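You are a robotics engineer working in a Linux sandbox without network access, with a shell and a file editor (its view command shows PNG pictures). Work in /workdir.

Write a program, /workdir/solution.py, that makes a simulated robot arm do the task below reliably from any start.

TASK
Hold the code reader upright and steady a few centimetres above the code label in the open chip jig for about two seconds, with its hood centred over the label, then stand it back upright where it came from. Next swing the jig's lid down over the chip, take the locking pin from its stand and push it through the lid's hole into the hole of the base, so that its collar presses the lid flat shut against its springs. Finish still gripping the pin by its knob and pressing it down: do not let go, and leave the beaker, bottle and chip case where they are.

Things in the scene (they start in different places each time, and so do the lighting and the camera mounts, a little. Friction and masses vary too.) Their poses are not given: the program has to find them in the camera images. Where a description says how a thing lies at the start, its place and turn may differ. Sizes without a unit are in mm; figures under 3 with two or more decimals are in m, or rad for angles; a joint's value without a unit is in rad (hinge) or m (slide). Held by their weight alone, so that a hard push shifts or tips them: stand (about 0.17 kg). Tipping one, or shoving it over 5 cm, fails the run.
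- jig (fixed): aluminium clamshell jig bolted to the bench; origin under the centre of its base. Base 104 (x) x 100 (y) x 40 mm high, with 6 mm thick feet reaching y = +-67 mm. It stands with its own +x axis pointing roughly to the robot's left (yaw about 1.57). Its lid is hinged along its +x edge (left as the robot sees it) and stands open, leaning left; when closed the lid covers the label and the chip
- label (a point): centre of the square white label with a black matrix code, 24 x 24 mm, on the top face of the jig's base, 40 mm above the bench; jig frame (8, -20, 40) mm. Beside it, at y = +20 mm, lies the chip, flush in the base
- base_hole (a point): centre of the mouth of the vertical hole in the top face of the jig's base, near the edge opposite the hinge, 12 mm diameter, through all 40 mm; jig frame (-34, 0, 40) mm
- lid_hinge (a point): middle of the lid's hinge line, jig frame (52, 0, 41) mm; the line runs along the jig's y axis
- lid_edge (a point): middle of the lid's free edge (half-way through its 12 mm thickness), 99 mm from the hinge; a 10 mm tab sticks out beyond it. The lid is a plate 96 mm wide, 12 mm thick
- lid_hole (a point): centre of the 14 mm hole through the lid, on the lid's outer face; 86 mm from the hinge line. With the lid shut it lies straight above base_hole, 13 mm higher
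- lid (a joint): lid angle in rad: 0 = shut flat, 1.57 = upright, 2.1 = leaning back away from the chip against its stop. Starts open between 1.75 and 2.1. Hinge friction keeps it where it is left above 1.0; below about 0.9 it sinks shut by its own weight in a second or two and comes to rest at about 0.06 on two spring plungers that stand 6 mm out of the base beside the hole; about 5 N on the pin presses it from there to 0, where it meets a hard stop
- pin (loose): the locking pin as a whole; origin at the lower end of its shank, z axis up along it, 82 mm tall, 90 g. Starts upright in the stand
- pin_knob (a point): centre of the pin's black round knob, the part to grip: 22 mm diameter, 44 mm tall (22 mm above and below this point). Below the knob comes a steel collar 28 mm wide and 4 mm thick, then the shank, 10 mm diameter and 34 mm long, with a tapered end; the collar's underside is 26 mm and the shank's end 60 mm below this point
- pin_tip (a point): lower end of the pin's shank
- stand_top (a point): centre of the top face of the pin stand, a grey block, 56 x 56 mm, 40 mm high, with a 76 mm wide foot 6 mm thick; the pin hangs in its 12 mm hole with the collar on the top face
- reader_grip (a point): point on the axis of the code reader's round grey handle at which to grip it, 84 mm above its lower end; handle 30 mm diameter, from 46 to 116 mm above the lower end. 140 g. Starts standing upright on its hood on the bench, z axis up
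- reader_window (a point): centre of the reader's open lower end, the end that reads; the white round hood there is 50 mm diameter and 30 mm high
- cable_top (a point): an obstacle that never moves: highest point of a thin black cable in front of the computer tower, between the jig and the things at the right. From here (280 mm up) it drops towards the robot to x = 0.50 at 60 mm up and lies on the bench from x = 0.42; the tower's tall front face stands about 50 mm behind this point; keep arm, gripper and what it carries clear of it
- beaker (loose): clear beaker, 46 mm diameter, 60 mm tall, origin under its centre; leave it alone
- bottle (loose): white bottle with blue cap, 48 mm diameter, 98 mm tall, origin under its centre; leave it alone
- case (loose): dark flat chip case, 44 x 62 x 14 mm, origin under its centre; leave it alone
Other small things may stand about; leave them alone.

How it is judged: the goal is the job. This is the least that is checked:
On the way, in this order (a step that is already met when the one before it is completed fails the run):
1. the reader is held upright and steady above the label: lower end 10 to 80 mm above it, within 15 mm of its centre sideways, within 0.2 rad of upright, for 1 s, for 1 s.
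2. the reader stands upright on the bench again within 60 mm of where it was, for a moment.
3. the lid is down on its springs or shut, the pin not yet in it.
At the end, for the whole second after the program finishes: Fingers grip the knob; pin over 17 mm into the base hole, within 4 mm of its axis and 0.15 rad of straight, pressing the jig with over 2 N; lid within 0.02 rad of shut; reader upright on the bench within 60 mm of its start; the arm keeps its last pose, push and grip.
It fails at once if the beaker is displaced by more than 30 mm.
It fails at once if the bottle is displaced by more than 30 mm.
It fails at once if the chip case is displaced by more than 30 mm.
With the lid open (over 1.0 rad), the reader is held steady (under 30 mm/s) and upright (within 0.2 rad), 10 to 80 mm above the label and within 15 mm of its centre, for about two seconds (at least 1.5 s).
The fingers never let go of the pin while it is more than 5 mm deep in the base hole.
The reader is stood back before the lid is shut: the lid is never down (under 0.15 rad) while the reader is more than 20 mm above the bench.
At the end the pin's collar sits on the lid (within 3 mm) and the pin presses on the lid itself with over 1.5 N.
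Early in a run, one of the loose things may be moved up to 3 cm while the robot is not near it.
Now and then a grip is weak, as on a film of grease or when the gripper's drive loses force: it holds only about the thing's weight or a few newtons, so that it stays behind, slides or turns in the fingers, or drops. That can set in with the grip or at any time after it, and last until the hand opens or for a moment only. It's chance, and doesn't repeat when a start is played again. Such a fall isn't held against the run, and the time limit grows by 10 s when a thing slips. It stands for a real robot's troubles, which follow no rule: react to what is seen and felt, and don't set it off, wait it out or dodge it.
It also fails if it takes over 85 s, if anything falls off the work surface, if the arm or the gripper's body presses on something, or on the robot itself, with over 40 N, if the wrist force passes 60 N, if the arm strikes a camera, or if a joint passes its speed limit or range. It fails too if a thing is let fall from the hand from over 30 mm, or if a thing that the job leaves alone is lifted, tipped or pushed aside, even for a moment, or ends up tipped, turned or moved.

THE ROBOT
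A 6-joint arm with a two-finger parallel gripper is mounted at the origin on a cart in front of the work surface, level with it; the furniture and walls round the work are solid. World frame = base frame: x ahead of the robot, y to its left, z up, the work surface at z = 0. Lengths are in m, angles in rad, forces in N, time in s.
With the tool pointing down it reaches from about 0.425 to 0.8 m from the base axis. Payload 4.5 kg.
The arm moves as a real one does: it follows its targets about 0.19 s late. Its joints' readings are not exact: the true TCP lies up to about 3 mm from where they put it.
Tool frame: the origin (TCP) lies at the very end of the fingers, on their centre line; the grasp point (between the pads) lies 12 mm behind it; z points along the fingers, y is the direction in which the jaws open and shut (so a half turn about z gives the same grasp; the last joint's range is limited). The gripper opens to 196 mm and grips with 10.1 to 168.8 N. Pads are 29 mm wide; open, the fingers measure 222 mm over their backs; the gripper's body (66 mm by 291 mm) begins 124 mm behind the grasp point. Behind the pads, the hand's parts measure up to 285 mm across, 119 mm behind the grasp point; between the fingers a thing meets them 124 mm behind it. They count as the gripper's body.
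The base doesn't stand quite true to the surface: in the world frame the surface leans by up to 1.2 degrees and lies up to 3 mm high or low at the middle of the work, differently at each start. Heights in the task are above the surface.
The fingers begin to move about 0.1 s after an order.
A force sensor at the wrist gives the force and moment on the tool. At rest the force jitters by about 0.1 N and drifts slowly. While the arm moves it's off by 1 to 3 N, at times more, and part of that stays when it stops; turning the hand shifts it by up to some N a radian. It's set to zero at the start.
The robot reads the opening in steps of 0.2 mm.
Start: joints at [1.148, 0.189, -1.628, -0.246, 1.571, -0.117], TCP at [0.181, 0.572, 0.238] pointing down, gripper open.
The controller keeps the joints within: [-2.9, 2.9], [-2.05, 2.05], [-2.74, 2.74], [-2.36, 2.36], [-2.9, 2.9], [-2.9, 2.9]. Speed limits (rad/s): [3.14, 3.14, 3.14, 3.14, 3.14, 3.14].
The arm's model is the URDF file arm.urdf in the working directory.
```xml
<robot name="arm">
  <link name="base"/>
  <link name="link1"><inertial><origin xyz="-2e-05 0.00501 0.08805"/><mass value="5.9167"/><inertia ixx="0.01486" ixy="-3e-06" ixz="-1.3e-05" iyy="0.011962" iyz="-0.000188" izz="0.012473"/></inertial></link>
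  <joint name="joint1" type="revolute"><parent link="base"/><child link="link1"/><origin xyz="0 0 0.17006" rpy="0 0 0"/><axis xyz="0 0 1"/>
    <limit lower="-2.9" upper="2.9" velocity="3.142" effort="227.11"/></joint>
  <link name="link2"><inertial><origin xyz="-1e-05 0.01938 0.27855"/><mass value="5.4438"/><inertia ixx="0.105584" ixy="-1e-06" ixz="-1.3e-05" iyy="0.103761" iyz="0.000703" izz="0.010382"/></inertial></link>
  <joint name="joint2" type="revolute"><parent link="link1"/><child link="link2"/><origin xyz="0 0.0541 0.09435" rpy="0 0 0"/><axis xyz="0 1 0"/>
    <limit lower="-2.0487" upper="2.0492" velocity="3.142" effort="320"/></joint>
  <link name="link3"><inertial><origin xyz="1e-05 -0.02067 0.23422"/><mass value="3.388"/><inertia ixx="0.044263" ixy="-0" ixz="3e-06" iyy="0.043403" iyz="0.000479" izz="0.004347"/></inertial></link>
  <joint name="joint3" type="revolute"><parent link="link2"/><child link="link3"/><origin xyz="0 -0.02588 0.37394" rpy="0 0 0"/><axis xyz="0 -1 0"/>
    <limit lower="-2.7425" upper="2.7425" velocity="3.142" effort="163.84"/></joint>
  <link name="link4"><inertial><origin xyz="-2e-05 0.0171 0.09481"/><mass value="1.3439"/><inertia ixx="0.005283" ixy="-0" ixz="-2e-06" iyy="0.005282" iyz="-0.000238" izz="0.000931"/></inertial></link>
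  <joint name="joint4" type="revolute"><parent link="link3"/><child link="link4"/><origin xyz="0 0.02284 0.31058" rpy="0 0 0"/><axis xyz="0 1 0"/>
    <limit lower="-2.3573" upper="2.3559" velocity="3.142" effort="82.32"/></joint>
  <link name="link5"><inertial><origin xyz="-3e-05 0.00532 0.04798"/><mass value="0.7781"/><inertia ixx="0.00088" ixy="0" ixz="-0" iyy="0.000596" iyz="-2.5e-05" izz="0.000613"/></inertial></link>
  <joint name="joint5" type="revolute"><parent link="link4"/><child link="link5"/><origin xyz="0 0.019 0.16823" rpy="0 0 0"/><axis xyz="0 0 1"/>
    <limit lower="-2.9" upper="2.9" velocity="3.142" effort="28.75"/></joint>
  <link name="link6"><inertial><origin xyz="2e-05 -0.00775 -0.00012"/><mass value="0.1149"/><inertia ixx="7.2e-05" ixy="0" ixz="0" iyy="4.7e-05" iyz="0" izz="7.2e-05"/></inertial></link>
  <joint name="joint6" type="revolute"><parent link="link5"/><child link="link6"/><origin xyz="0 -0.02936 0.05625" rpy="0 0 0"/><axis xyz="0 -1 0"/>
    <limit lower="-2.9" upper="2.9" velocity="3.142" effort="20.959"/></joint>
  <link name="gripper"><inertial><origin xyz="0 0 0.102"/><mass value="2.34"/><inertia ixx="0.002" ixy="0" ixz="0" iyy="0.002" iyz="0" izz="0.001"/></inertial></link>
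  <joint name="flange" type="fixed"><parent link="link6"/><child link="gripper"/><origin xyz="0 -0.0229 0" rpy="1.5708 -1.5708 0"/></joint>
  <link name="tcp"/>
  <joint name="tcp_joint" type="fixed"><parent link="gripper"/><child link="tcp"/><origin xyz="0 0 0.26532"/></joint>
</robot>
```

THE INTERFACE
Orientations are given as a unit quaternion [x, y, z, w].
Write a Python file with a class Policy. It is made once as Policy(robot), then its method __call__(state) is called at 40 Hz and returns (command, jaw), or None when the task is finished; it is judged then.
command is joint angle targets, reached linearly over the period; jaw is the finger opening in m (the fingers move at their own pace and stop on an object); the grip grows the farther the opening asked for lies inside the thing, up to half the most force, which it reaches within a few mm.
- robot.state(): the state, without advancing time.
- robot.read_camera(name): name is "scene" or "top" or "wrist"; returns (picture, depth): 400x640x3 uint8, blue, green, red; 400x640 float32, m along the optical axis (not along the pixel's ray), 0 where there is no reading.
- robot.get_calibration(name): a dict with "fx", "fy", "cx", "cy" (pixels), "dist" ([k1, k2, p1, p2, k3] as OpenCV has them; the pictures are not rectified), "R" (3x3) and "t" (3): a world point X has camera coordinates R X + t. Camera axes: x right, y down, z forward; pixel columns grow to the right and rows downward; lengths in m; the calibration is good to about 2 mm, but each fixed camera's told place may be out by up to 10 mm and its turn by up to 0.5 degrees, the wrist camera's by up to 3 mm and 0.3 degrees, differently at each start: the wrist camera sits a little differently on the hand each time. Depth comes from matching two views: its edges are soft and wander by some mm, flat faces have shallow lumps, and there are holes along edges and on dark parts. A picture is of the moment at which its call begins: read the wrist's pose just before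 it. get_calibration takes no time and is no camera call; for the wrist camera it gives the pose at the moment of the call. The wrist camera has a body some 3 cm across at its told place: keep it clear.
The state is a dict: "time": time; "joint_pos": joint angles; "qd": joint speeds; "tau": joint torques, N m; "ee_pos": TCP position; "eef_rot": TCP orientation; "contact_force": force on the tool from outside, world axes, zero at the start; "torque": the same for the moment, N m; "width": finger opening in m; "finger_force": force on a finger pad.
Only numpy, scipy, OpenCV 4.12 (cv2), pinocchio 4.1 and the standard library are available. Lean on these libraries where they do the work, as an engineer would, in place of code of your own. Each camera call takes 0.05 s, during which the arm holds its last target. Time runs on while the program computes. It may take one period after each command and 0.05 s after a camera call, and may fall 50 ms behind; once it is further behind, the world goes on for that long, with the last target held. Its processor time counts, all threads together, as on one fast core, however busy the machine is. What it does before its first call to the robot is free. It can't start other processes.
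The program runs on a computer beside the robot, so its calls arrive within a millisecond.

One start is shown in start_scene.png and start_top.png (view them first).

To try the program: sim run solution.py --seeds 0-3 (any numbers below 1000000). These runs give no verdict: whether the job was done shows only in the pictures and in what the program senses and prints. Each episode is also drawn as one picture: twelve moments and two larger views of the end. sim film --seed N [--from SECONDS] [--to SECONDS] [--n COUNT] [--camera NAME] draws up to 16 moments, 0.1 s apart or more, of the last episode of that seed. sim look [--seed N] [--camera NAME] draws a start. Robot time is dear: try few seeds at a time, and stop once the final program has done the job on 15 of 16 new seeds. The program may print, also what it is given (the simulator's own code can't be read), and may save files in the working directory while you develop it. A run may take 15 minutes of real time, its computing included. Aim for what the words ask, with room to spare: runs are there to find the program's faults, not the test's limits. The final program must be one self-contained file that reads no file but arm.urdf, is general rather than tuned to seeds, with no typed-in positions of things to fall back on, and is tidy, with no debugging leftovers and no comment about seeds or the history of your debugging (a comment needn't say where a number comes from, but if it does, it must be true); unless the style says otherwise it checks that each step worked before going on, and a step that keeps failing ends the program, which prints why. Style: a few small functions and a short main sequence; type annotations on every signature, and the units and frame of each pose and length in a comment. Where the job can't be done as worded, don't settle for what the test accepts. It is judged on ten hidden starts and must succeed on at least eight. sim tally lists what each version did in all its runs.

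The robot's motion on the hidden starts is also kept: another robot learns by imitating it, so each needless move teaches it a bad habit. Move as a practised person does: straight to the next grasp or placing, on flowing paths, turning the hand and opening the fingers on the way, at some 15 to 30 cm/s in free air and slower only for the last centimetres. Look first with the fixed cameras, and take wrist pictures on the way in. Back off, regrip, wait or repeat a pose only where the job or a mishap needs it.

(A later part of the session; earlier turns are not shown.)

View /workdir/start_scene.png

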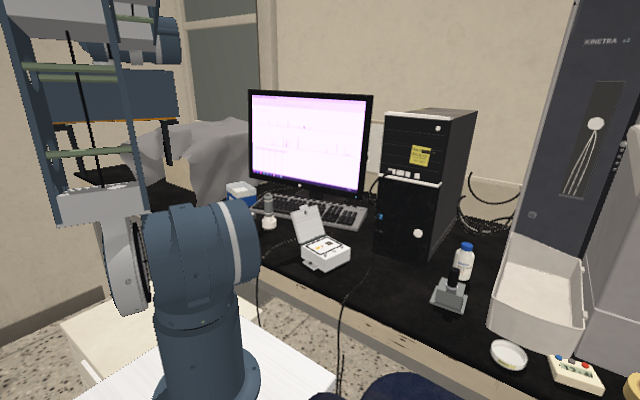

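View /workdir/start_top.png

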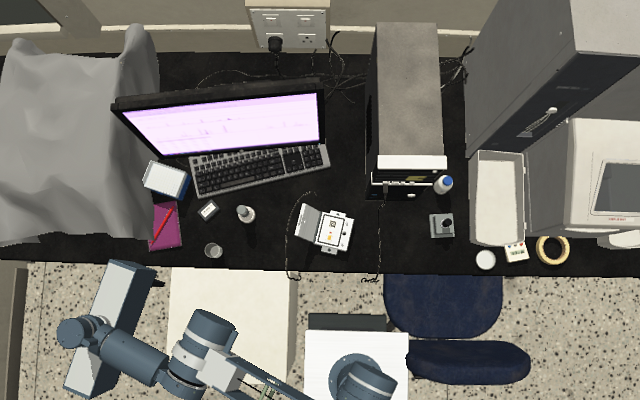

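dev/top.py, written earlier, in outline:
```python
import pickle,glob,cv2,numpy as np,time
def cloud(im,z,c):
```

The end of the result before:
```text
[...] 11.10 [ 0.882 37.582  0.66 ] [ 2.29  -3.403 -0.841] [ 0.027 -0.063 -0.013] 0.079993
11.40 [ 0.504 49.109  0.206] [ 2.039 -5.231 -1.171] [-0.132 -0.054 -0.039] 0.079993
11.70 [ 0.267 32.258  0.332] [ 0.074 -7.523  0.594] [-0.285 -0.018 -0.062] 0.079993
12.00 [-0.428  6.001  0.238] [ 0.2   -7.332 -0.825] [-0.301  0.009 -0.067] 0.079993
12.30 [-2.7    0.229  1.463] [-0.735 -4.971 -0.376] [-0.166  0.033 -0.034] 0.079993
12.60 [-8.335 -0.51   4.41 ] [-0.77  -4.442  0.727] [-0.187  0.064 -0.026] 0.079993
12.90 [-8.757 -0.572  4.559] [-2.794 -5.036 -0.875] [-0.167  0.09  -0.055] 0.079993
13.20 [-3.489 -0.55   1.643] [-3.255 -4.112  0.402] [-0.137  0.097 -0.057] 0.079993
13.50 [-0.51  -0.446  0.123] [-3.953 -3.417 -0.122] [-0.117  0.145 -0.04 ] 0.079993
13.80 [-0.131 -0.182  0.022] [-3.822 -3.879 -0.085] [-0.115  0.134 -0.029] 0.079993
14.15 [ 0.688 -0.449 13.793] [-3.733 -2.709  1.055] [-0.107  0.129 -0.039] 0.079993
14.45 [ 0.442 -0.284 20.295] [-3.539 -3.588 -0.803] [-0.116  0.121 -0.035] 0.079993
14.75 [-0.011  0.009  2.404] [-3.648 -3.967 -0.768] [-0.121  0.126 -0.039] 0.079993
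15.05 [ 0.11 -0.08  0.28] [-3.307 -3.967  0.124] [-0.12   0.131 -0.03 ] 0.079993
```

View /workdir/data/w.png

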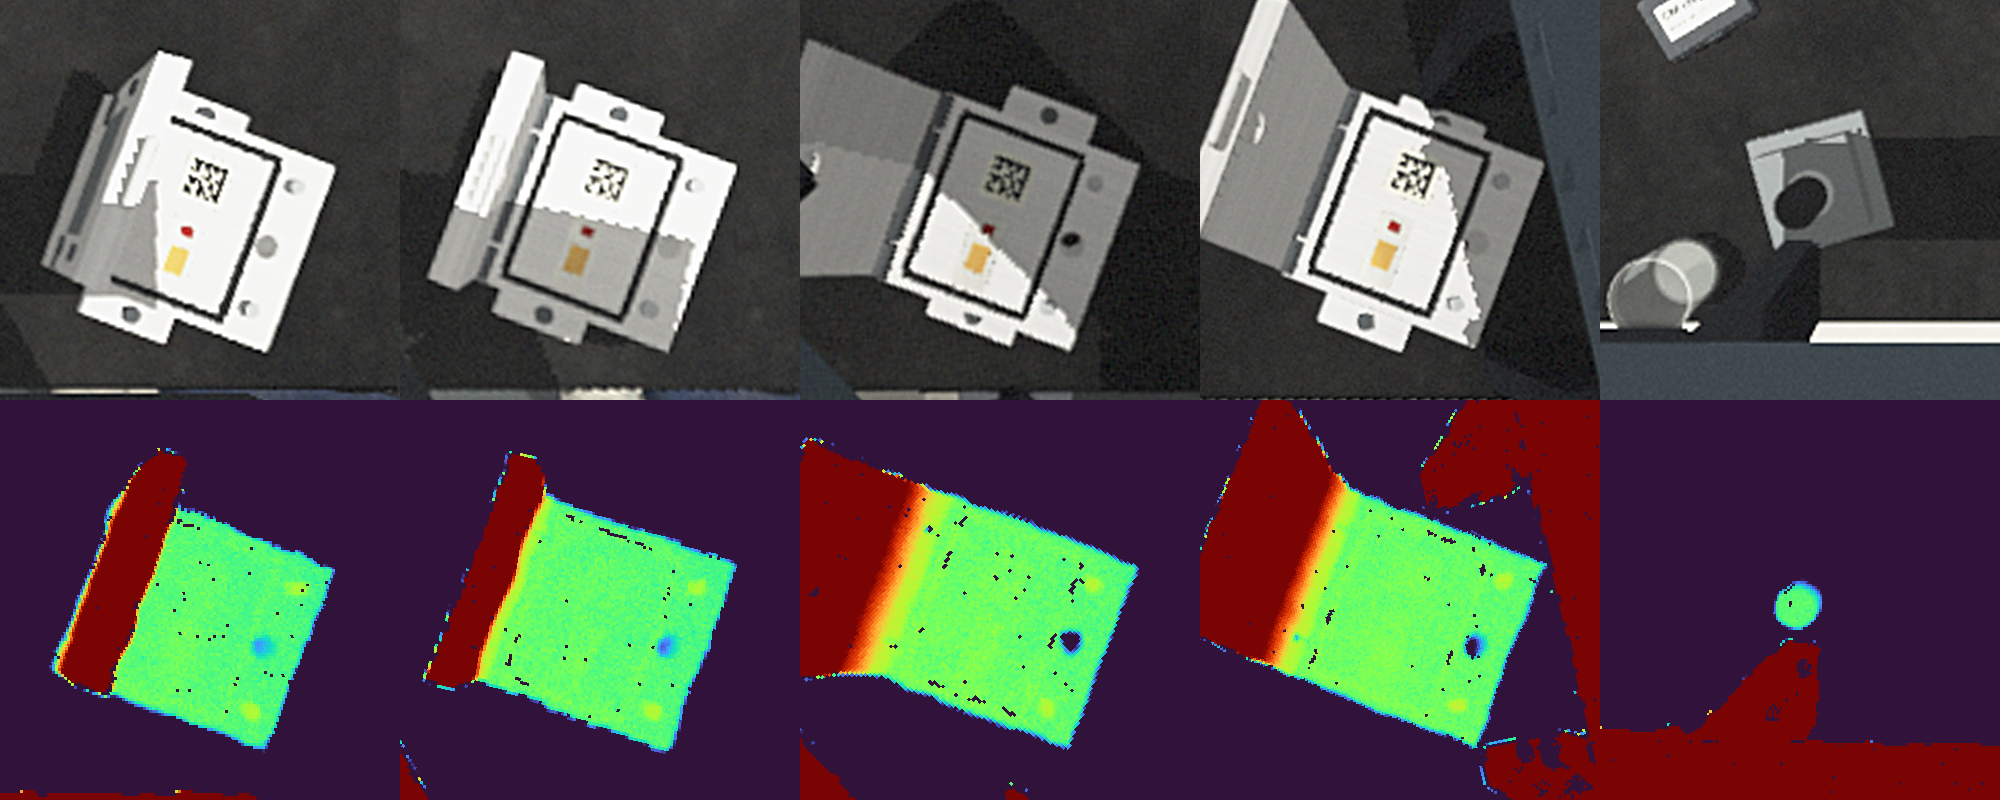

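```bash
cd /workdir; cat > dev/reg.py <<'E'
import sys;sys.path.insert(0,'dev')
from top import *
from scipy import ndimage as ni, optimize as op
from scipy.spatial.transform import Rotation as Ro
def level(P):
    Q=P[(P[:,0]>.36)&(P[:,0]<.62)&(P[:,1]>-.3)&(P[:,1]<.6)&(abs(P[:,2])<.04)][::5]
    A=np.c_[Q[:,0]-.45,Q[:,1]-.1,np.ones(len(Q))];w=np.array([0,0,np.percentile(Q[:,2],35)])
    for tol in(.01,.006,.003,.003):
        m=abs(A@w-Q[:,2])<tol;w=np.linalg.lstsq(A[m],Q[m,2],rcond=None)[0]
    R=Ro.from_rotvec([w[1],-w[0],0]).as_matrix();o=np.array([.45,.1,0])
    return (P-o-[0,0,w[2]])@R+o,w
CELL=.005;X0,Y0=.1,-.6;SH=(150,300)
def hmap(P):
    ij=np.floor((P[:,:2]-(X0,Y0))/CELL).astype(int);m=((ij>=0)&(ij<SH)).all(1)
    H=np.full(SH,-1,'f4');np.maximum.at(H,tuple(ij[m].T),P[m,2]);return H
A=[]
for f in fs:
    d=pickle.load(open(f,'rb'))
    P,wt=level(cloud(*d['top'][0],d['top'][1])[0]);W,ww=level(cloud(*d['wrist'][0],d['wrist'][1])[0])
    t=time.time()
    from scipy.spatial import cKDTree
    Wq=W[(W[:,0]>.3)&(W[:,0]<.7)&(W[:,1]<.7)&(W[:,2]>-.01)&(W[:,2]<.15)]
    Ht=hmap(P);Hw=hmap(Wq)
    # masked template match
    Ht2=np.where(Ht<-.9,cv2.dilate(Ht,np.ones((3,3))),Ht);Ht2=np.clip(Ht2,-.02,.1)
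    Hw=hmap(W[(W[:,2]<.2)]);ok=(Hw>-.9);ok[:,260:]=0;ok[:40]=0;ok[120:]=0
    i,j=np.nonzero(ok);h=np.clip(Hw[i,j],-.02,.1)
    def cost(s): return np.minimum(abs(ni.map_coordinates(Ht2,[i+s[0],j+s[1]],order=1)-h),.015).mean()
    g=np.arange(-5,6);E=np.array([[np.minimum(abs(Ht2[i+a,j+b]-h),.015).mean() for b in g] for a in g])
    a,b=np.unravel_index(E.argmin(),E.shape);w=np.exp(-(E-E.min())/(.05*E.min()));s=np.array(ni.center_of_mass(w))-5
    sh=-s*CELL
    T=P[(P[:,2]>.33)&(P[:,0]>.45)&(P[:,0]<.65)&(P[:,1]<.08)&(P[:,1]>-.22)]
    c=np.array([np.percentile(T[:,0],3),np.percentile(T[:,1],[2,98]).mean()])
    A.append(np.r_[c,c+sh,(wt-ww)]);print(c,c+sh,sh*1000,wt*1000,ww*1000,'%.3f'%(time.time()-t))
A=np.array(A);print(A.mean(0),A.std(0)*1000,np.ptp(A,axis=0)*1000)
E
python3 dev/reg.py
```

```text
[ 0.553 -0.079] [ 0.559 -0.094] [  5.754 -14.965] [-20.661   5.921  -5.712] [-20.456  -6.415   0.701] 0.044
[ 0.565 -0.093] [ 0.557 -0.098] [-8.09  -5.062] [ 1.516 12.374  8.358] [-6.406  7.187  1.894] 0.043
[ 0.56  -0.099] [ 0.56  -0.095] [0.051 4.358] [18.837  2.84   2.946] [15.071  1.081 -0.823] 0.042
[ 0.568 -0.09 ] [ 0.56 -0.1 ] [-7.699 -9.682] [ 5.22  16.313  5.004] [ 3.762  9.296 -0.99 ] 0.043
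[ 0.557 -0.093] [ 0.555 -0.094] [-2.061 -0.467] [-4.004 16.412 -8.065] [-2.436 12.8   -0.259] 0.042
[ 0.553 -0.089] [ 0.558 -0.094] [ 5.649 -4.582] [-11.863  -0.064  -3.893] [-15.295  -8.994   3.617] 0.043
[ 0.561 -0.097] [ 0.565 -0.099] [ 3.787 -2.418] [-11.548  -2.168   6.84 ] [-19.502  -2.954   5.904] 0.042
[ 0.564 -0.09 ] [ 0.562 -0.096] [-2.043 -5.828] [15.578 16.907  1.185] [7.387 8.826 4.635] 0.044
[ 0.558 -0.097] [ 0.558 -0.099] [-0.514 -1.905] [-8.996  0.465  4.085] [-7.283 -7.108  1.438] 0.044
[ 0.572 -0.089] [ 0.562 -0.095] [-9.936 -5.412] [-10.167  -7.966   2.011] [-13.702  -8.44    0.394] 0.044
[ 0.561 -0.088] [ 0.559 -0.099] [ -1.111 -11.494] [-13.018  14.814  -5.045] [-18.035   4.269  -1.377] 0.038
[ 0.545 -0.092] [ 0.56  -0.096] [15.065 -4.139] [-4.2   -8.218 -6.303] [  9.018 -12.31   -2.072] 0.042
[ 0.562 -0.085] [ 0.558 -0.094] [-3.638 -9.598] [18.774 -4.522 -1.52 ] [  8.72  -13.956   2.546] 0.039
[ 0.561 -0.081] [ 0.566 -0.097] [  4.629 -15.3  ] [ 7.975 -6.453 -1.62 ] [ 5.602 -9.504 -0.269] 0.043
[ 0.572 -0.087] [ 0.564 -0.097] [-7.067 -9.774] [-1.286  7.187  2.251] [-10.26    3.662   0.137] 0.041
[ 0.56  -0.088] [ 0.56  -0.099] [ -0.401 -10.801] [ 2.642 16.691 -1.317] [-1.67   8.198 -0.356] 0.043
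[ 0.551 -0.088] [ 0.562 -0.099] [ 10.922 -10.916] [ 1.798 15.207 -3.302] [ 3.31  11.266  1.775] 0.041
[ 0.57  -0.079] [ 0.563 -0.093] [ -6.897 -13.811] [16.178 12.419 -6.005] [ 9.66   9.017 -2.1  ] 0.041
[ 0.561 -0.084] [ 0.557 -0.095] [ -4.41  -10.468] [14.148  8.784 -3.668] [14.151 -0.975  3.071] 0.040
[ 0.555 -0.101] [ 0.559 -0.099] [4.223 1.293] [ -3.421 -11.276   3.192] [ -4.498 -13.555   6.605] 0.042
[ 0.557 -0.101] [ 0.561 -0.098] [4.332 2.776] [  1.786 -16.742   1.838] [  8.356 -17.908   2.659] 0.039
[ 0.571 -0.082] [ 0.563 -0.094] [ -7.733 -11.701] [-13.653  -2.944  12.909] [-17.587 -13.284   4.282] 0.038
[ 0.556 -0.095] [ 0.558 -0.098] [ 1.387 -2.531] [-4.892 -3.007  2.734] [-9.647 -7.973 -0.868] 0.043
[ 0.562 -0.1  ] [ 0.557 -0.1  ] [-5.215 -0.504] [11.208 -8.254 -0.327] [  5.232 -17.855   7.567] 0.043
[ 0.552 -0.079] [ 0.561 -0.091] [  8.465 -11.803] [ 9.48  17.858 -2.541] [ 9.016 14.242 -0.884] 0.042
[ 0.551 -0.093] [ 0.56  -0.094] [ 9.382 -0.384] [-18.587  -8.075  -1.114] [-20.576  -7.961   0.959] 0.045
[ 0.55  -0.086] [ 0.556 -0.099] [  6.31 -12.29] [-4.622 -2.166 -6.847] [ -8.086 -11.108  -0.174] 0.043
[ 0.568 -0.096] [ 0.567 -0.097] [-0.988 -0.68 ] [13.087  5.677  0.146] [14.432  8.836  0.208] 0.039
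[ 0.56  -0.09   0.56  -0.097  0.002  0.005 -0.001] [7.133 6.573 3.028 2.484 4.839 3.848 4.492] [27.751 22.241 12.631  9.424 23.272 15.495 16.522]
```

```bash
cd /workdir; cat > solution.py <<'E'
"""Scan the chip jig's label with the code reader, shut the lid and lock it with the pin."""
from collections.abc import Callable, Generator
from dataclasses import dataclass
from itertools import product
from typing import Any

import cv2
import numpy as np
import pinocchio as pin
from scipy import ndimage
from scipy.interpolate import BPoly
from scipy.optimize import least_squares
from scipy.spatial.transform import Rotation

Array = np.ndarray
Steps = Generator[None, None, Any]

cv2.setNumThreads(1)

DT = 0.025
UP = np.array([0, 0, 1.0, 0, 0])
WORK_LOW, WORK_HIGH = np.array([0.33, -0.33]), np.array([0.63, 0.55])
WORK_MIDDLE = np.append((WORK_LOW + WORK_HIGH) / 2, 0)
CELL, MAP_ORIGIN, MAP_SHAPE = 0.005, np.array([0.05, -0.65]), (160, 300)
LAYER, LAYERS = 0.01, 48
POSE_SCALE = np.array([1, 1, 1, 0.15, 0.3])

JIG_TOP = 0.040
LABEL = np.array([0.008, -0.020, 0.040])
LID_HOLE = np.array([-0.034, 0, 0.058])
HINGE = np.array([0.052, 0, 0.041])


class Failure(Exception):
    """A step did not work."""


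@dataclass
class Thing:
    name: str
    top: float
    radius: float
    grip: float
    foot: float
    rest: float


READER = Thing("reader", 0.116, 0.015, 0.072, 0.025, 0.0)
PIN = Thing("pin", 0.082, 0.011, 0.048, 0.014, 0.006)


# ---------------------------------------------------------------- seeing

def apply(frame: pin.SE3, points: Array) -> Array:
    return points @ frame.rotation.T.astype(points.dtype) + frame.translation.astype(points.dtype)


def within(points: Array, low: Array, high: Array) -> Array:
    return points[np.all((points[:, :2] > low) & (points[:, :2] < high), axis=1)]


def near(points: Array, centre: Array, reach: float) -> Array:
    return points[np.hypot(points[:, 0] - centre[0], points[:, 1] - centre[1]) < reach]


def cells(points: Array) -> tuple[Array, Array]:
    index = np.floor((points[..., :2] - MAP_ORIGIN) / CELL).astype(int)
    return np.clip(index[..., 0], 0, MAP_SHAPE[0] - 1), np.clip(index[..., 1], 0, MAP_SHAPE[1] - 1)


def height_map(points: Array) -> Array:
    heights = np.full(MAP_SHAPE, -1, np.float32)
    np.maximum.at(heights, cells(points), points[:, 2].astype(np.float32))
    return heights


def bench_plane(points: Array) -> Array:
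    low = within(points[::5], WORK_LOW + 0.03, WORK_HIGH)
    low = low[abs(low[:, 2]) < 0.04]
    terms = np.c_[low[:, :2] - WORK_MIDDLE[:2], np.ones(len(low))]
    plane = np.array([0, 0, np.percentile(low[:, 2], 35)])
    for tolerance in (0.01, 0.006, 0.003, 0.003):
        on = abs(terms @ plane - low[:, 2]) < tolerance
        plane = np.linalg.lstsq(terms[on], low[on, 2])[0]
    return plane


def plane_frame(plane: Array) -> pin.SE3:
    turn = pin.exp3(np.array([plane[1], -plane[0], 0]))
    return pin.SE3(turn, WORK_MIDDLE + [0, 0, plane[2]] - turn @ WORK_MIDDLE)


def map_offset(fixed: Array, wrist: Array) -> Array:
    seen = height_map(within(wrist[wrist[:, 2] < 0.2], WORK_LOW - 0.08, WORK_HIGH + 0.12))
    known = height_map(fixed)
    known = np.clip(np.where(known > -1, known, ndimage.maximum_filter(known, 3)), -0.02, 0.1)
    i, j = np.nonzero(seen > -1)
    heights, shifts = np.clip(seen[i, j], -0.02, 0.1), np.array(list(product(range(-5, 6), repeat=2)))
    misfit = np.array([np.minimum(abs(known[i - a, j - b] - heights), 0.015).mean() for a, b in shifts])
    return np.append(CELL * np.average(shifts, axis=0, weights=np.exp(-20 * misfit / misfit.min())), 0)


def box_distance(points: Array, centre: tuple, half: tuple) -> Array:
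    over = abs(points - centre) - half
    return np.linalg.norm(np.maximum(over, 0), axis=1) + np.minimum(over.max(axis=1), 0)


def jig_frame(jig: Array) -> pin.SE3:
    return pin.SE3(pin.exp3(np.array([0, 0, jig[3]])), jig[:3].copy())


def jig_distance(jig: Array, points: Array) -> Array:
    local = apply(jig_frame(jig).inverse(), points)
    on_lid = (local - HINGE) @ pin.exp3(np.array([0, jig[4], 0]))
    return np.minimum(box_distance(local, (0, 0, 0.01), (0.052, 0.050, 0.03)),
                      box_distance(on_lid, (-0.0495, 0, 0.006), (0.0495, 0.048, 0.006)))


def fit_jig(points: Array, guess: Array) -> Array | None:
    points = points[(points[:, 2] > 0.025) & (points[:, 2] < 0.16)]
    points = near(points, guess, 0.17).astype(float)
    points = points[jig_distance(guess, points) < 0.02]
    if len(points) < 600:
        return None
    points = points[::len(points) // 600]
    scale = np.array([1, 1, 1, 15, 15.0])
    fit = least_squares(lambda jig: np.append(jig_distance(jig, points), 0.3 * (jig - guess) / scale), guess,
                        loss="soft_l1", f_scale=0.002, x_scale=scale, max_nfev=15, ftol=1e-3)
    return fit.x if np.median(abs(fit.fun)) < 0.003 else None


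def lid_angle(points: Array, jig: Array) -> float | None:
    local = apply(jig_frame(jig).inverse(), near(points, jig, 0.17)) - HINGE
    reach = np.hypot(local[:, 0], local[:, 2])
    lid = local[(abs(local[:, 1]) < 0.04) & (reach > 0.05) & (reach < 0.1) & (local[:, 2] > 0.009)]
    if len(lid) < 100:
        return None
    return float(np.median(np.arctan2(lid[:, 2], -lid[:, 0]) - np.arcsin(0.012 / np.hypot(lid[:, 0], lid[:, 2]))))


def blobs(points: Array) -> list[Array]:
    filled = ndimage.binary_opening(ndimage.binary_closing(height_map(points) > -1, np.ones((2, 2))), np.ones((3, 3)))
    labels, count = ndimage.label(filled)
    owner = labels[cells(points)]
    return [points[owner == k] for k in range(1, count + 1) if np.sum(owner == k) > 40]


def top_of(blob: Array) -> Array:
    return np.median(blob[blob[:, 2] > np.percentile(blob[:, 2], 97) - 0.008], axis=0)


def find_top(points: Array, guess: Array, thing: Thing, reach: float, band: float) -> Array | None:
    """Centre of a thing's round top face."""
    points = near(points[abs(points[:, 2] - guess[2]) < band], guess, reach + thing.radius)
    if len(points) < 40:
        return None
    pixel = np.round((points[:, :2] - points[:, :2].min(axis=0)) / 0.002).astype(int)
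    mask = np.zeros(pixel.max(axis=0) + 1, bool)
    mask[tuple(pixel.T)] = True
    labels, count = ndimage.label(mask)
    found = []
    for k in range(1, count + 1):
        face = points[labels[tuple(pixel.T)] == k]
        if len(face) < 40:
            continue
        face = face[face[:, 2] > np.percentile(face[:, 2], 80) - 0.004]
        outline = cv2.convexHull(face[:, :2].astype(np.float32) * 1000)
        moments = cv2.moments(outline)
        if 0.7 < np.sqrt(moments["m00"] / np.pi) / 1000 / thing.radius < 1.25:
            found.append(np.array([moments["m10"] / moments["m00"] / 1000, moments["m01"] / moments["m00"] / 1000,
                                   np.percentile(face[:, 2], 60)]))
    return min(found, key=lambda centre: np.linalg.norm(centre - guess), default=None)


def find_hole(points: Array, jig: Array) -> Array | None:
    """Centre of the lid's hole."""
    frame = jig_frame(jig)
    local = near(apply(frame.inverse(), near(points, jig, 0.08)), LID_HOLE, 0.025)
    face = local[abs(local[:, 2] - LID_HOLE[2] + 0.06 * (local[:, 0] - LID_HOLE[0])) < 0.007]
    if len(face) < 200:
        return None
    level = face[:, 2] + 0.06 * (face[:, 0] - LID_HOLE[0])
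    height = np.median(level)
    face = face[level > height - 0.002]
    grid = np.stack(np.meshgrid(*[np.arange(-0.008, 0.0081, 0.0004)] * 2), -1).reshape(-1, 2) + LID_HOLE[:2]
    from scipy.spatial import cKDTree
    gap = cKDTree(face[:, :2]).query(grid, k=8)[0].mean(axis=1)
    gap[grid[:, 0] < LID_HOLE[0] - 0.006] = 0
    if not 0.005 < gap.max() < 0.011:
        return None
    return apply(frame, np.append(grid[gap.argmax()], height))


@dataclass
class Scene:
    points: Array
    cable: Array
    jig: Array
    reader: Array
    pin: Array


def survey(points: Array) -> Scene:
    points = points[(points[:, 2] > 0.025) & (points[:, 0] > np.where(points[:, 2] > 0.2, 0.38, 0.3))]
    found = blobs(within(points[points[:, 2] < 0.16], WORK_LOW, WORK_HIGH))

    def pick(name: str, size: tuple, height: tuple, median: tuple) -> Array:
        fits = [b for b in found if size[0] < 2 * np.sqrt(3 * np.linalg.eigvalsh(np.cov(b[:, :2].T))[1]) < size[1]
                and height[0] < top_of(b)[2] < height[1] and median[0] < np.median(b[:, 2]) < median[1]]
        if not fits:
            raise Failure(f"the {name} is not to be seen")
        return min(fits, key=lambda b: abs(top_of(b)[2] - np.mean(height)))

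    body = pick("jig", (0.11, 0.22), (0.1, 0.16), (0.03, 0.06))
    base, lid = body[body[:, 2] < 0.05].mean(axis=0), body[body[:, 2] > 0.08].mean(axis=0)
    jig = fit_jig(body, np.array([*base[:2], 0, np.arctan2(lid[1] - base[1], lid[0] - base[0]), 1.9]))
    if jig is None:
        raise Failure("the jig's shape does not fit the picture")
    reader = top_of(pick("reader", (0.02, 0.06), (0.106, 0.126), (0.045, 0.1)))
    knob = top_of(pick("pin", (0.045, 0.08), (0.07, 0.1), (0.03, 0.055)))
    tall = within(points[points[:, 2] > 0.15], WORK_LOW, WORK_HIGH)
    face = np.percentile(tall[tall[:, 2] > 0.33, 0], 3)
    plug = tall[(tall[:, 0] < face - 0.012) & (tall[:, 2] > 0.18)]
    if len(plug) == 0:
        raise Failure("the cable is not to be seen")
    cable = np.linspace([face - 0.055, np.median(plug[:, 1]), 0.29], [face, np.median(plug[:, 1]), 0.29], 20)
    return Scene(points, cable, jig, np.append(reader[:2], READER.top), np.append(knob[:2], PIN.top + PIN.rest))


# ---------------------------------------------------------------- planning

def room_map(scene: Scene, without: Array | None = None, reach: float = 0.05) -> Array:
    points = scene.points
    if without is not None:
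        points = points[(np.linalg.norm(points[:, :2] - without[:2], axis=1) > reach) | (points[:, 2] > 0.16)]
    heights = ndimage.grey_opening(ndimage.grey_closing(height_map(points), 2), 2)
    heights = np.maximum(heights, ndimage.maximum_filter(height_map(scene.cable), (1, 3)))
    return CELL * np.array([cv2.distanceTransform((heights < max(k * LAYER, 0.02)).astype(np.uint8), cv2.DIST_L2, 5) - 0.5
                            for k in range(LAYERS)])


def hand_shape(jaw: float, load: Thing | None) -> Array:
    """Rows of x, y, lower end, radius."""
    body = [(0, y, 0.131, 0.033) for y in np.linspace(-0.113, 0.113, 9)]
    corners = [(x, y, 0.131, 0.008) for x in (-0.027, 0.027) for y in (-0.14, 0.14)]
    fingers = [(0, side * (jaw / 2 + 0.006), 0, 0.016) for side in (-1, 1)]
    carried = [(0, 0, -load.grip, load.foot)] if load else []
    return np.array(body + corners + fingers + carried + [(0.07, 0, 0.228, 0.02), (0, 0, 0.25, 0.045)])


def crowding(room: Array, shape: Array, poses: Array) -> Array:
    x, y, z, yaw, tilt = np.moveaxis(poses[..., None], -2, 0)
    ahead = shape[:, 0] * np.cos(tilt) + shape[:, 2] * np.sin(tilt)
    low = z + shape[:, 2] * np.cos(tilt) - shape[:, 0] * np.sin(tilt)
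    place = np.stack([x + ahead * np.cos(yaw) - shape[:, 1] * np.sin(yaw),
                      y + ahead * np.sin(yaw) + shape[:, 1] * np.cos(yaw)], axis=-1)
    layer = np.clip((low - 0.018) / LAYER, 0, LAYERS - 1).astype(int)
    gap = (room[(layer, *cells(place))] - shape[:, 3]).min(axis=-1)
    twist = abs(poses[..., 3] - np.arctan2(poses[..., 1], poses[..., 0]))
    return (np.maximum(0.035 - gap, 0) / 0.015) ** 3 + 100 * np.maximum(twist - 2.72, 0)


def choose_yaws(yaw: float, stops: list[tuple[Array, Array, Array]]) -> list[float]:
    options = np.arange(-3.5, 3.8, 0.05)
    turn = abs(options[:, None] - options)
    cost, back = abs(options - yaw), []
    for room, shape, places in stops:
        poses = np.array([[[*place, option, 0] for place in np.atleast_2d(places)] for option in options])
        cost = cost + crowding(room, shape, poses).max(axis=1)
        onward = cost[:, None] + turn + 0.05 * turn ** 2
        back.append(onward.argmin(axis=0))
        cost = onward.min(axis=0)
    chosen = [int(cost.argmin())]
    for step in reversed(back):
        chosen.append(step[chosen[-1]])
    return list(options[chosen[:0:-1]])


def route(room: Array, shape: Array, start: Array, end: Array, leave: Array = UP) -> Array:
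    span = np.linalg.norm((end - start) * POSE_SCALE)
    rise = min(0.04, span / 4)
    controls = []
    for lift, pull, timing in product(np.arange(0, 0.31, 0.05), np.arange(0, 0.21, 0.04),
                                      ((0, 0), (0.3, 0.7), (1, 1))):
        middle = np.array([start + (end - start) * share for share in (0.1, 0.9)])
        middle[:, 0] -= pull
        middle[:, 2] += rise + lift
        middle[:, 3] = start[3] + (end[3] - start[3]) * np.array(timing)
        controls.append([start, start + rise * leave, *middle, end + rise * UP, end])
    paths = BPoly(np.moveaxis(controls, 0, 1)[:, None], [0, 1])(np.linspace(0, 1, 41))
    steps = np.linalg.norm(np.diff(paths, axis=0) * POSE_SCALE, axis=-1)
    off_bench = 20 * np.maximum(WORK_LOW[0] + 0.04 - paths[1:, :, 0], 0)
    cost = (steps * (1 + 3 * crowding(room, shape, paths[1:]) + off_bench)).sum(axis=0)
    return BPoly(np.array(controls[cost.argmin()])[:, None], [0, 1])(np.linspace(0, 1, 150))


def pace(path: Array, speed: float) -> Array:
    along = np.append(0, np.cumsum(np.linalg.norm(np.diff(path, axis=0) * POSE_SCALE, axis=1) + 1e-9))
    marks = np.linspace(0, along[-1], max(8, int(along[-1] / 0.003)))
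    even = np.array([np.interp(marks, along, column) for column in path.T]).T
    bend = np.linalg.norm(np.gradient(np.gradient(even[:, :3], marks, axis=0), marks, axis=0), axis=1)
    limit = np.minimum(speed ** 2, 1.2 / np.maximum(bend, 1e-6))
    limit[[0, -1]] = 0
    ahead = marks[None] - marks[:, None]
    speeds = np.sqrt((limit + np.where(ahead > 0, 2 * 0.45 * ahead, -2 * 0.7 * ahead)).min(axis=1))
    times = np.append(0, np.cumsum(2 * np.diff(marks) / (speeds[1:] + speeds[:-1])))
    ticks = np.arange(-DT, times[-1] + 3 * DT, DT)
    poses = np.array([np.interp(ticks, times, column) for column in even.T]).T
    return ndimage.uniform_filter1d(poses, 5, axis=0, mode="nearest")


# ---------------------------------------------------------------- the arm

class Arm:
    def __init__(self, robot: Any) -> None:
        self.model = pin.buildModelFromUrdf("arm.urdf")
        self.data, self.tcp = self.model.createData(), self.model.getFrameId("tcp")
        self.robot, self.rays = robot, {}
        self.state = robot.state()
        self.bench = pin.SE3.Identity()
        self.joints, self.jaw = np.array(self.state["joint_pos"]), self.state["width"]
        self.pose = np.zeros(5)
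        self.load: Thing | None = None

    def tool(self) -> pin.SE3:
        return self.bench.actInv(pin.XYZQUATToSE3(np.append(self.state["ee_pos"], self.state["eef_rot"])))

    def force(self) -> Array:
        return self.bench.rotation.T @ self.state["contact_force"]

    def look(self, camera: str = "wrist") -> Array:
        self.state = self.robot.state()
        lens = self.robot.get_calibration(camera)
        depth = self.robot.read_camera(camera)[1].ravel()
        if camera not in self.rays:
            pixels = np.mgrid[:400, :640][::-1].reshape(2, -1).T.astype(np.float32)
            matrix = np.array([[lens["fx"], 0, lens["cx"]], [0, lens["fy"], lens["cy"]], [0, 0, 1]])
            flat = cv2.undistortPoints(pixels[:, None], matrix, np.asarray(lens["dist"]))
            self.rays[camera] = cv2.convertPointsToHomogeneous(flat)[:, 0]
        seen = depth > 0.15
        frame = self.bench.actInv(pin.SE3(np.array(lens["R"]), np.array(lens["t"])).inverse())
        return apply(frame, self.rays[camera][seen] * depth[seen, None])

    def step(self, pose: Array) -> Steps:
        target = self.bench * tool_frame(pose)
        joints = self.joints
        for _ in range(3):
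            jacobian = pin.computeFrameJacobian(self.model, self.data, joints, self.tcp)
            error = pin.log6(pin.updateFramePlacement(self.model, self.data, self.tcp).actInv(target))
            joints = joints + np.linalg.solve(jacobian, error.vector)
        if np.any(abs(joints) > self.model.upperPositionLimit - 0.01) or max(abs(joints - self.joints)) > 3.0 * DT:
            raise Failure(f"the arm cannot follow to {pose.round(3)}")
        self.joints, self.pose = joints, pose.copy()
        yield
        if self.load and self.state["width"] < self.load.radius:
            raise Failure(f"the {self.load.name} is lost")

    def wait(self, seconds: float) -> Steps:
        for _ in range(round(seconds / DT)):
            yield from self.step(self.pose)

    def settle(self, tolerance: float = 0.0015) -> Steps:
        for _ in range(40):
            if np.linalg.norm(self.tool().translation - self.pose[:3]) < tolerance:
                return
            yield from self.step(self.pose)

    def follow(self, path: list[Array], speed: float = 0.28, aim: Callable[[Array], Array] | None = None,
               looks: tuple[float, ...] = ()) -> Steps:
        poses = pace(np.vstack([self.pose, *path]), speed)
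        left = np.linalg.norm(poses[:, :3] - poses[-1, :3], axis=1)
        moments = {int(np.argmax(np.maximum.accumulate(left[::-1])[::-1] < distance)) for distance in looks}
        for k in range(len(poses)):
            if k in moments:
                change = aim(poses[-1].copy()) - poses[-1]
                ticks = min(len(poses) - 1 - k, 8 + np.linalg.norm(change * POSE_SCALE) / 0.003)
                share = np.clip(np.arange(len(poses) - k) / ticks, 0, 1)
                poses[k:] += np.outer(share ** 2 * (3 - 2 * share), change)
            yield from self.step(poses[k])


def tool_frame(pose: Array) -> pin.SE3:
    return pin.SE3(Rotation.from_euler("ZYX", [pose[3], pose[4], np.pi]).as_matrix(), pose[:3].copy())


# ---------------------------------------------------------------- the job

def look_round(arm: Arm) -> Scene:
    fixed, wrist = arm.look("top"), arm.look()
    planes = bench_plane(fixed), bench_plane(wrist)
    arm.bench = plane_frame(np.append(np.mean(planes, axis=0)[:2], planes[1][2] / 2))
    fixed, wrist = (apply(plane_frame(plane).inverse(), cloud) for plane, cloud in zip(planes, (fixed, wrist)))
    tool = arm.tool()
    yaw, tilt, _ = Rotation.from_matrix(tool.rotation).as_euler("ZYX")
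    arm.pose = np.array([*tool.translation, yaw, tilt])
    return survey(fixed + map_offset(fixed, wrist))


def sweep(jig: Array) -> Array:
    reach = 0.105 * -np.cos(min(jig[4] + 0.1, 2.1)) + 0.045
    local = [(reach, 0, 0.11), (reach, 0, 0.062), (reach - 0.02, 0, 0.066), (0, 0, 0.072), (-0.025, 0, 0.066), (-0.04, 0, 0.05)]
    return apply(jig_frame(jig), BPoly(np.array(local)[:, None], [0, 1])(np.linspace(0, 1, 40)) + HINGE)


def grip_place(top: Array, thing: Thing) -> Array:
    return top - [0, 0, thing.top - thing.grip]


def without_hand(arm: Arm, points: Array) -> Array:
    local = apply(arm.tool().inverse(), points)
    return points[(local[:, 2] > 0.005) & ((np.hypot(local[:, 0], local[:, 1]) > 0.03) | (local[:, 2] > 0.09) | (arm.load is None))]


def take(arm: Arm, room: Array, thing: Thing, top: Array, yaw: float, lift: float) -> Steps:
    opening = 2 * thing.radius + 0.04
    seen = []

    def aim(goal: Array) -> Array:
        found = find_top(arm.look(), top, thing, 0.05, 0.012)
        print("top", thing.name, top, found)
        if found is not None:
            seen.append(found)
            goal[:3] = grip_place(found, thing)
        return goal

    goal = np.array([*grip_place(top, thing), yaw, 0])
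    arm.jaw = opening
    yield from arm.follow([route(room, hand_shape(opening, None), arm.pose + lift * UP, goal + 0.07 * UP), goal],
                          aim=aim, looks=(0.14, 0.075))
    if not seen:
        raise Failure(f"the {thing.name} is not where it was")
    yield from arm.settle(0.004)
    arm.jaw = 2 * thing.radius - 0.015
    for _ in range(40):
        yield from arm.wait(DT)
        if arm.state["finger_force"] > 40:
            break
    if abs(arm.state["width"] - 2 * thing.radius) > 0.004:
        raise Failure(f"the {thing.name} is not gripped")
    arm.load = thing


def in_hand(arm: Arm, points: Array) -> Array | None:
    local = apply(arm.tool().inverse(), points) * (1, 1, -1)
    local = local[abs(local[:, 1]) < arm.load.radius]
    return find_top(local, np.array([0, 0, arm.load.top - arm.load.grip]), arm.load, 0.015, 0.015)


def job(arm: Arm) -> Steps:
    scene = look_round(arm)
    print(scene.jig, scene.reader, scene.pin, scene.cable[0], arm.robot.state()["time"])
    rooms = room_map(scene, scene.reader), room_map(scene, scene.jig, 0.17), room_map(scene, scene.pin)
    over_label = LABEL + [0, 0, 0.035 + READER.grip]
    over_hole = LID_HOLE + [0, 0, PIN.grip + 0.006]
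    at_reader = (rooms[0], hand_shape(0.07, None), grip_place(scene.reader, READER))
    yaws = choose_yaws(arm.pose[3], [
        at_reader, (rooms[1], hand_shape(0.03, None), apply(jig_frame(scene.jig), over_label)), at_reader,
        (rooms[1], hand_shape(0, None), sweep(scene.jig)[::13]),
        (rooms[2], hand_shape(0.062, None), grip_place(scene.pin, PIN)),
        (rooms[1], hand_shape(0.022, None), apply(jig_frame(scene.jig), over_hole - [0, 0, 0.045]))])
    print("yaws", np.degrees(yaws).round(), arm.robot.state()["time"])
    yield from take(arm, rooms[0], READER, scene.reader, yaws[0], 0)
    home = arm.pose.copy()
    print("hand", in_hand(arm, arm.look()))

    def aim_label(goal: Array) -> Array:
        points = arm.look()
        jig = fit_jig(without_hand(arm, points), scene.jig)
        print("jig", jig, in_hand(arm, points))
        if jig is not None:
            scene.jig = jig
        goal[:3] = apply(jig_frame(scene.jig), over_label)
        return goal

    goal = np.array([*apply(jig_frame(scene.jig), over_label), yaws[1], 0])
    yield from arm.follow([route(rooms[0], hand_shape(0.03, READER), arm.pose + 0.02 * UP, goal + 0.02 * UP), goal],
                          aim=aim_label, looks=(0.10, 0.04))
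    yield from arm.settle()
    aim_label(goal)
    yield from arm.wait(2.0)
    home[3] = yaws[2]
    yield from arm.follow([route(rooms[0], hand_shape(0.03, READER), arm.pose + 0.02 * UP, home + 0.03 * UP), home])
    yield from arm.settle(0.0005)
    arm.load, arm.jaw = None, 0.06
    yield from arm.wait(0.25)
    push = np.c_[sweep(scene.jig), np.tile([yaws[3], 0], (40, 1))]
    path = [route(rooms[0], hand_shape(0.03, None), arm.pose + 0.06 * UP, push[0]), push]
    for k, _ in enumerate(arm.follow(path)):
        if k == 25:
            arm.jaw = 0.0
        yield
    yield from arm.settle(0.005)
    print("lid", lid_angle(without_hand(arm, arm.look()), scene.jig))
    shut = Scene(scene.points[(np.linalg.norm(scene.points[:, :2] - scene.jig[:2], axis=1) > 0.15) | (scene.points[:, 2] < 0.06) | (scene.points[:, 2] > 0.16)],
                 scene.cable, scene.jig, scene.reader, scene.pin)
    room = room_map(shut, scene.pin)
    yield from take(arm, room, PIN, scene.pin, yaws[4], 0.03)
    print("hand", in_hand(arm, arm.look()))

    def aim_hole(goal: Array) -> Array:
        points = arm.look()
        knob, hole = in_hand(arm, points), find_hole(without_hand(arm, points), scene.jig)
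        print("hole", hole, apply(jig_frame(scene.jig), LID_HOLE), knob, lid_angle(without_hand(arm, points), scene.jig))
        if knob is not None and hole is not None:
            goal[:3] = hole + [0, 0, PIN.top + 0.006] - tool_frame(goal).rotation @ (knob * (1, 1, -1))
        return goal

    goal = np.array([*apply(jig_frame(scene.jig), over_hole), yaws[5], 0])
    yield from arm.follow([route(room, hand_shape(0.022, PIN), arm.pose + 0.045 * UP, goal + 0.05 * UP), goal],
                          aim=aim_hole, looks=(0.10, 0.06, 0.03))
    yield from arm.settle()
    zero = arm.force()
    for k in range(240):
        force = arm.force() - zero
        speed = np.clip(0.0012 * (12 - force[2]), -0.005, 0.015) * (1 if force[2] < 7 else 0.3)
        side = 0.0003 * force[:2] * (np.linalg.norm(force[:2]) > 2)
        yield from arm.step(arm.pose + DT * np.array([*side, -speed, 0, 0]))


class Policy:
    def __init__(self, robot: Any) -> None:
        self.arm = Arm(robot)
        self.steps = job(self.arm)

    def __call__(self, state: dict) -> tuple[Array, float] | None:
        self.arm.state = state
        try:
            next(self.steps)
        except StopIteration:
            return None
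        except Failure as failure:
            print("stopped:", failure)
            return None
        return self.arm.joints, self.arm.jaw
E
cat > dev/tail.py <<'E'


# ---- development logging
import pickle as _pk, time as _tm
np.set_printoptions(precision=4, suppress=True, linewidth=200)
_P = Policy
class _R:
    def __init__(s, r): s.r = r; s.views = []
    def state(s): return s.r.state()
    def get_calibration(s, n): return s.r.get_calibration(n)
    def read_camera(s, n):
        st = s.r.state(); c = s.r.get_calibration(n); v = s.r.read_camera(n); s.views.append((n, st, c, v)); return v
class Policy(_P):
    def __init__(s, r):
        s.R = _R(r); super().__init__(s.R); s.tr = []
    def __call__(s, st):
        try: out = super().__call__(st)
        except Exception:
            import traceback; print(traceback.format_exc()); out = None
        s.tr.append((st, s.arm.pose.copy(), s.arm.jaw))
        if out is None:
            f = 'data/run_%d.pkl' % (_tm.time_ns() // 1000 % 10**10); print(f, 'end %.1f' % st['time'])
            _pk.dump((s.R.views, s.tr, s.arm.bench.homogeneous), open(f, 'wb'))
        return out
E
cat > dev/go.sh <<'E'
cd /workdir; cat solution.py dev/tail.py > dev/logged.py; sim run dev/logged.py --seeds $1
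E
cat > dev/off.py <<'E'
import sys;sys.path.insert(0,'.')
import pickle,glob,time,numpy as np,solution as S
np.set_printoptions(precision=3,suppress=True,linewidth=200)
class R:
    def __init__(s,d):s.d=d
    def state(s):return s.d['state']
    def get_calibration(s,n):return s.d[n][1]
    def read_camera(s,n):return s.d[n][0]
if __name__=='__main__':
  for f in sorted(glob.glob('data/start_*')):
    p=S.Policy(R(d:=pickle.load(open(f,'rb'))));t=time.time();p(d['state']);print('   t %.2f'%(time.time()-t))
E
OMP_NUM_THREADS=1 python3 dev/off.py
```

```text
[0.427 0.087 0.001 1.87  1.911] [ 0.423 -0.197  0.116] [0.42  0.314 0.088] [ 0.503 -0.054  0.29 ] 0.0
yaws [69. 69. 69. 74. 80. 89.] 0.0
stopped: the arm cannot follow to [ 0.175  0.572  0.232  1.265 -0.006]
   t 0.21
[ 0.427  0.07  -0.001  1.272  1.948] [ 0.534 -0.251  0.116] [0.419 0.39  0.088] [ 0.501 -0.059  0.29 ] 0.0
yaws [-120. -100. -120. -103.  -95.  -86.] 0.0
stopped: the arm cannot follow to [0.18  0.574 0.232 1.265 0.01 ]
   t 0.19
[ 0.475  0.1   -0.001  1.635  1.975] [ 0.406 -0.152  0.116] [0.501 0.376 0.088] [ 0.506 -0.055  0.29 ] 0.0
yaws [57. 60. 57. 66. 74. 83.] 0.0
stopped: the arm cannot follow to [0.185 0.572 0.243 1.265 0.008]
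   t 0.18
[ 0.493  0.046 -0.001  1.233  2.015] [ 0.467 -0.125  0.116] [0.49  0.353 0.088] [ 0.506 -0.06   0.29 ] 0.0
yaws [-152.  -92. -152.  -95.    6.  109.] 0.0
stopped: the arm cannot follow to [0.182 0.575 0.234 1.265 0.015]
   t 0.23
[0.482 0.092 0.    1.381 1.911] [0.383 0.361 0.116] [ 0.432 -0.225  0.088] [ 0.5   -0.052  0.29 ] 0.0
yaws [77. 77. 77. 77. 77. 86.] 0.0
stopped: the arm cannot follow to [0.18  0.575 0.231 1.265 0.014]
   t 0.19
[ 0.444  0.041 -0.002  1.202  2.094] [ 0.425 -0.217  0.116] [0.438 0.329 0.088] [ 0.503 -0.051  0.29 ] 0.0
yaws [ 72.  95.  72.  92. 100. 109.] 0.0
stopped: the arm cannot follow to [ 0.177  0.571  0.235  1.265 -0.007]
   t 0.21
[ 0.453  0.042 -0.001  1.467  1.805] [0.467 0.418 0.116] [ 0.457 -0.217  0.088] [ 0.509 -0.054  0.29 ] 0.0
yaws [ 89.  89.  89.  89.  72. 109.] 0.0
stopped: the arm cannot follow to [ 0.177  0.571  0.232  1.265 -0.005]
   t 0.20
[0.434 0.077 0.    1.34  2.037] [ 0.447 -0.213  0.116] [0.433 0.332 0.088] [ 0.507 -0.056  0.29 ] 0.0
yaws [72. 77. 72. 80. 86. 92.] 0.0
stopped: the arm cannot follow to [0.183 0.575 0.233 1.265 0.017]
   t 0.19
[ 0.434  0.05  -0.001  1.768  1.964] [0.43  0.366 0.116] [ 0.445 -0.276  0.088] [ 0.502 -0.055  0.29 ] 0.0
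yaws [ 92.  92.  92.  92.  92. 106.] 0.0
stopped: the arm cannot follow to [ 0.178  0.571  0.236  1.265 -0.005]
   t 0.19
[ 0.504  0.083 -0.001  1.799  1.975] [0.453 0.357 0.116] [ 0.476 -0.15   0.088] [ 0.508 -0.051  0.29 ] 0.0
yaws [72. 72. 72. 72. 40. 92.] 0.0
stopped: the arm cannot follow to [ 0.178  0.57   0.239  1.265 -0.01 ]
   t 0.18
[ 0.451  0.09  -0.     1.292  2.002] [ 0.507 -0.288  0.116] [0.418 0.415 0.088] [ 0.504 -0.057  0.29 ] 0.0
yaws [63. 69. 63. 69. 77. 86.] 0.0
stopped: the arm cannot follow to [0.177 0.574 0.23  1.265 0.005]
   t 0.19
[0.472 0.035 0.    1.208 1.95 ] [0.428 0.335 0.116] [ 0.463 -0.203  0.088] [ 0.506 -0.058  0.29 ] 0.0
yaws [ 95.  95.  95.  95.  63. 109.] 0.0
stopped: the arm cannot follow to [ 0.181  0.569  0.245  1.265 -0.008]
   t 0.20
[ 0.489  0.045 -0.001  1.309  2.055] [ 0.475 -0.256  0.116] [0.514 0.319 0.088] [ 0.503 -0.055  0.29 ] 0.0
yaws [ 92.  95.  95. 106. 120. 120.] 0.0
stopped: the arm cannot follow to [ 0.184  0.57   0.245  1.265 -0.004]
   t 0.21
[ 0.44   0.127 -0.     1.85   1.993] [0.486 0.306 0.116] [ 0.416 -0.145  0.088] [ 0.51  -0.055  0.29 ] 0.0
yaws [52. 52. 52. 52. 52. 72.] 0.0
stopped: the arm cannot follow to [ 0.182  0.57   0.244  1.265 -0.006]
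   t 0.22
[ 0.447  0.04  -0.001  1.377  1.799] [ 0.462 -0.247  0.116] [0.44  0.33  0.088] [ 0.509 -0.053  0.29 ] 0.0
yaws [ 86.  92.  86.  92. 100. 109.] 0.0
stopped: the arm cannot follow to [0.179 0.573 0.234 1.265 0.005]
   t 0.20
[ 0.47   0.053 -0.002  1.238  1.84 ] [0.398 0.449 0.116] [ 0.447 -0.286  0.088] [ 0.504 -0.056  0.29 ] 0.0
yaws [ 97.  97.  97.  97.  97. 103.] 0.0
stopped: the arm cannot follow to [0.18  0.575 0.232 1.265 0.014]
   t 0.20
[ 0.47   0.085 -0.     1.465  1.968] [0.491 0.344 0.116] [ 0.424 -0.189  0.088] [ 0.506 -0.058  0.29 ] 0.0
yaws [72. 72. 72. 72. 60. 89.] 0.0
stopped: the arm cannot follow to [0.181 0.575 0.232 1.265 0.014]
   t 0.20
[ 0.454  0.104 -0.001  1.269  1.907] [ 0.623 -0.233  0.116] [ 0.438 -0.184  0.088] [ 0.508 -0.054  0.29 ] 0.0
yaws [-106. -106. -106. -112. -117.  -97.] 0.0
stopped: the arm cannot follow to [0.184 0.574 0.238 1.265 0.015]
   t 0.20
[0.454 0.051 0.001 1.199 1.969] [0.531 0.271 0.116] [ 0.464 -0.241  0.088] [ 0.502 -0.051  0.29 ] 0.0
yaws [ 66.  89.  66.  86.  83. 103.] 0.0
stopped: the arm cannot follow to [0.184 0.573 0.239 1.265 0.009]
   t 0.20
[0.487 0.067 0.    1.423 1.812] [ 0.397 -0.144  0.116] [0.455 0.373 0.088] [ 0.505 -0.061  0.29 ] 0.0
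yaws [ 57.  77.  57.  77.  89. 100.] 0.0
stopped: the arm cannot follow to [ 0.179  0.569  0.24   1.265 -0.012]
   t 0.20
[ 0.43   0.101 -0.     1.589  1.786] [0.447 0.304 0.116] [ 0.42  -0.228  0.088] [ 0.506 -0.063  0.29 ] 0.0
yaws [77. 77. 77. 77. 77. 80.] 0.0
stopped: the arm cannot follow to [ 0.182  0.567  0.246  1.265 -0.014]
   t 0.21
[ 0.492  0.057 -0.001  1.221  1.811] [0.417 0.4   0.116] [ 0.468 -0.179  0.088] [ 0.508 -0.054  0.29 ] 0.0
yaws [ 86.  86.  83.  83.  52. 106.] 0.0
stopped: the arm cannot follow to [ 0.177  0.57   0.236  1.265 -0.012]
   t 0.20
[ 0.445  0.045 -0.     1.659  1.806] [0.464 0.434 0.116] [ 0.438 -0.167  0.088] [ 0.503 -0.056  0.29 ] 0.0
yaws [ 86.  86.  86.  86.  54. 109.] 0.0
stopped: the arm cannot follow to [ 0.179  0.571  0.24   1.265 -0.007]
   t 0.19
[0.485 0.047 0.    1.292 1.984] [ 0.434 -0.241  0.116] [0.483 0.317 0.088] [ 0.502 -0.06   0.29 ] 0.0
yaws [ 80.  89.  83.  95. 103. 112.] 0.0
stopped: the arm cannot follow to [ 0.183  0.569  0.243  1.265 -0.009]
   t 0.18
[0.421 0.057 0.    1.518 1.896] [ 0.393 -0.17   0.116] [0.434 0.367 0.088] [ 0.504 -0.051  0.29 ] 0.0
yaws [-3. -3. -3. -3. -3. -3.] 0.0
stopped: the arm cannot follow to [0.182 0.575 0.234 1.265 0.018]
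   t 0.18
[ 0.447  0.133 -0.001  1.446  2.057] [ 0.406 -0.168  0.116] [0.438 0.436 0.088] [ 0.506 -0.054  0.29 ] 0.0
yaws [60. 60. 60. 63. 69. 69.] 0.0
stopped: the arm cannot follow to [ 0.176  0.57   0.236  1.265 -0.011]
   t 0.20
[0.48  0.046 0.    1.696 2.055] [0.403 0.284 0.116] [ 0.477 -0.216  0.088] [ 0.501 -0.058  0.29 ] 0.0
yaws [ 86.  86.  86.  86.  69. 112.] 0.0
stopped: the arm cannot follow to [ 0.179  0.57   0.24   1.265 -0.008]
   t 0.20
[0.426 0.13  0.001 1.421 1.852] [ 0.38  -0.287  0.116] [0.399 0.45  0.088] [ 0.512 -0.056  0.29 ] 0.0
yaws [72. 72. 72. 72. 72. 72.] 0.0
stopped: the arm cannot follow to [0.183 0.573 0.238 1.265 0.012]
   t 0.20
```

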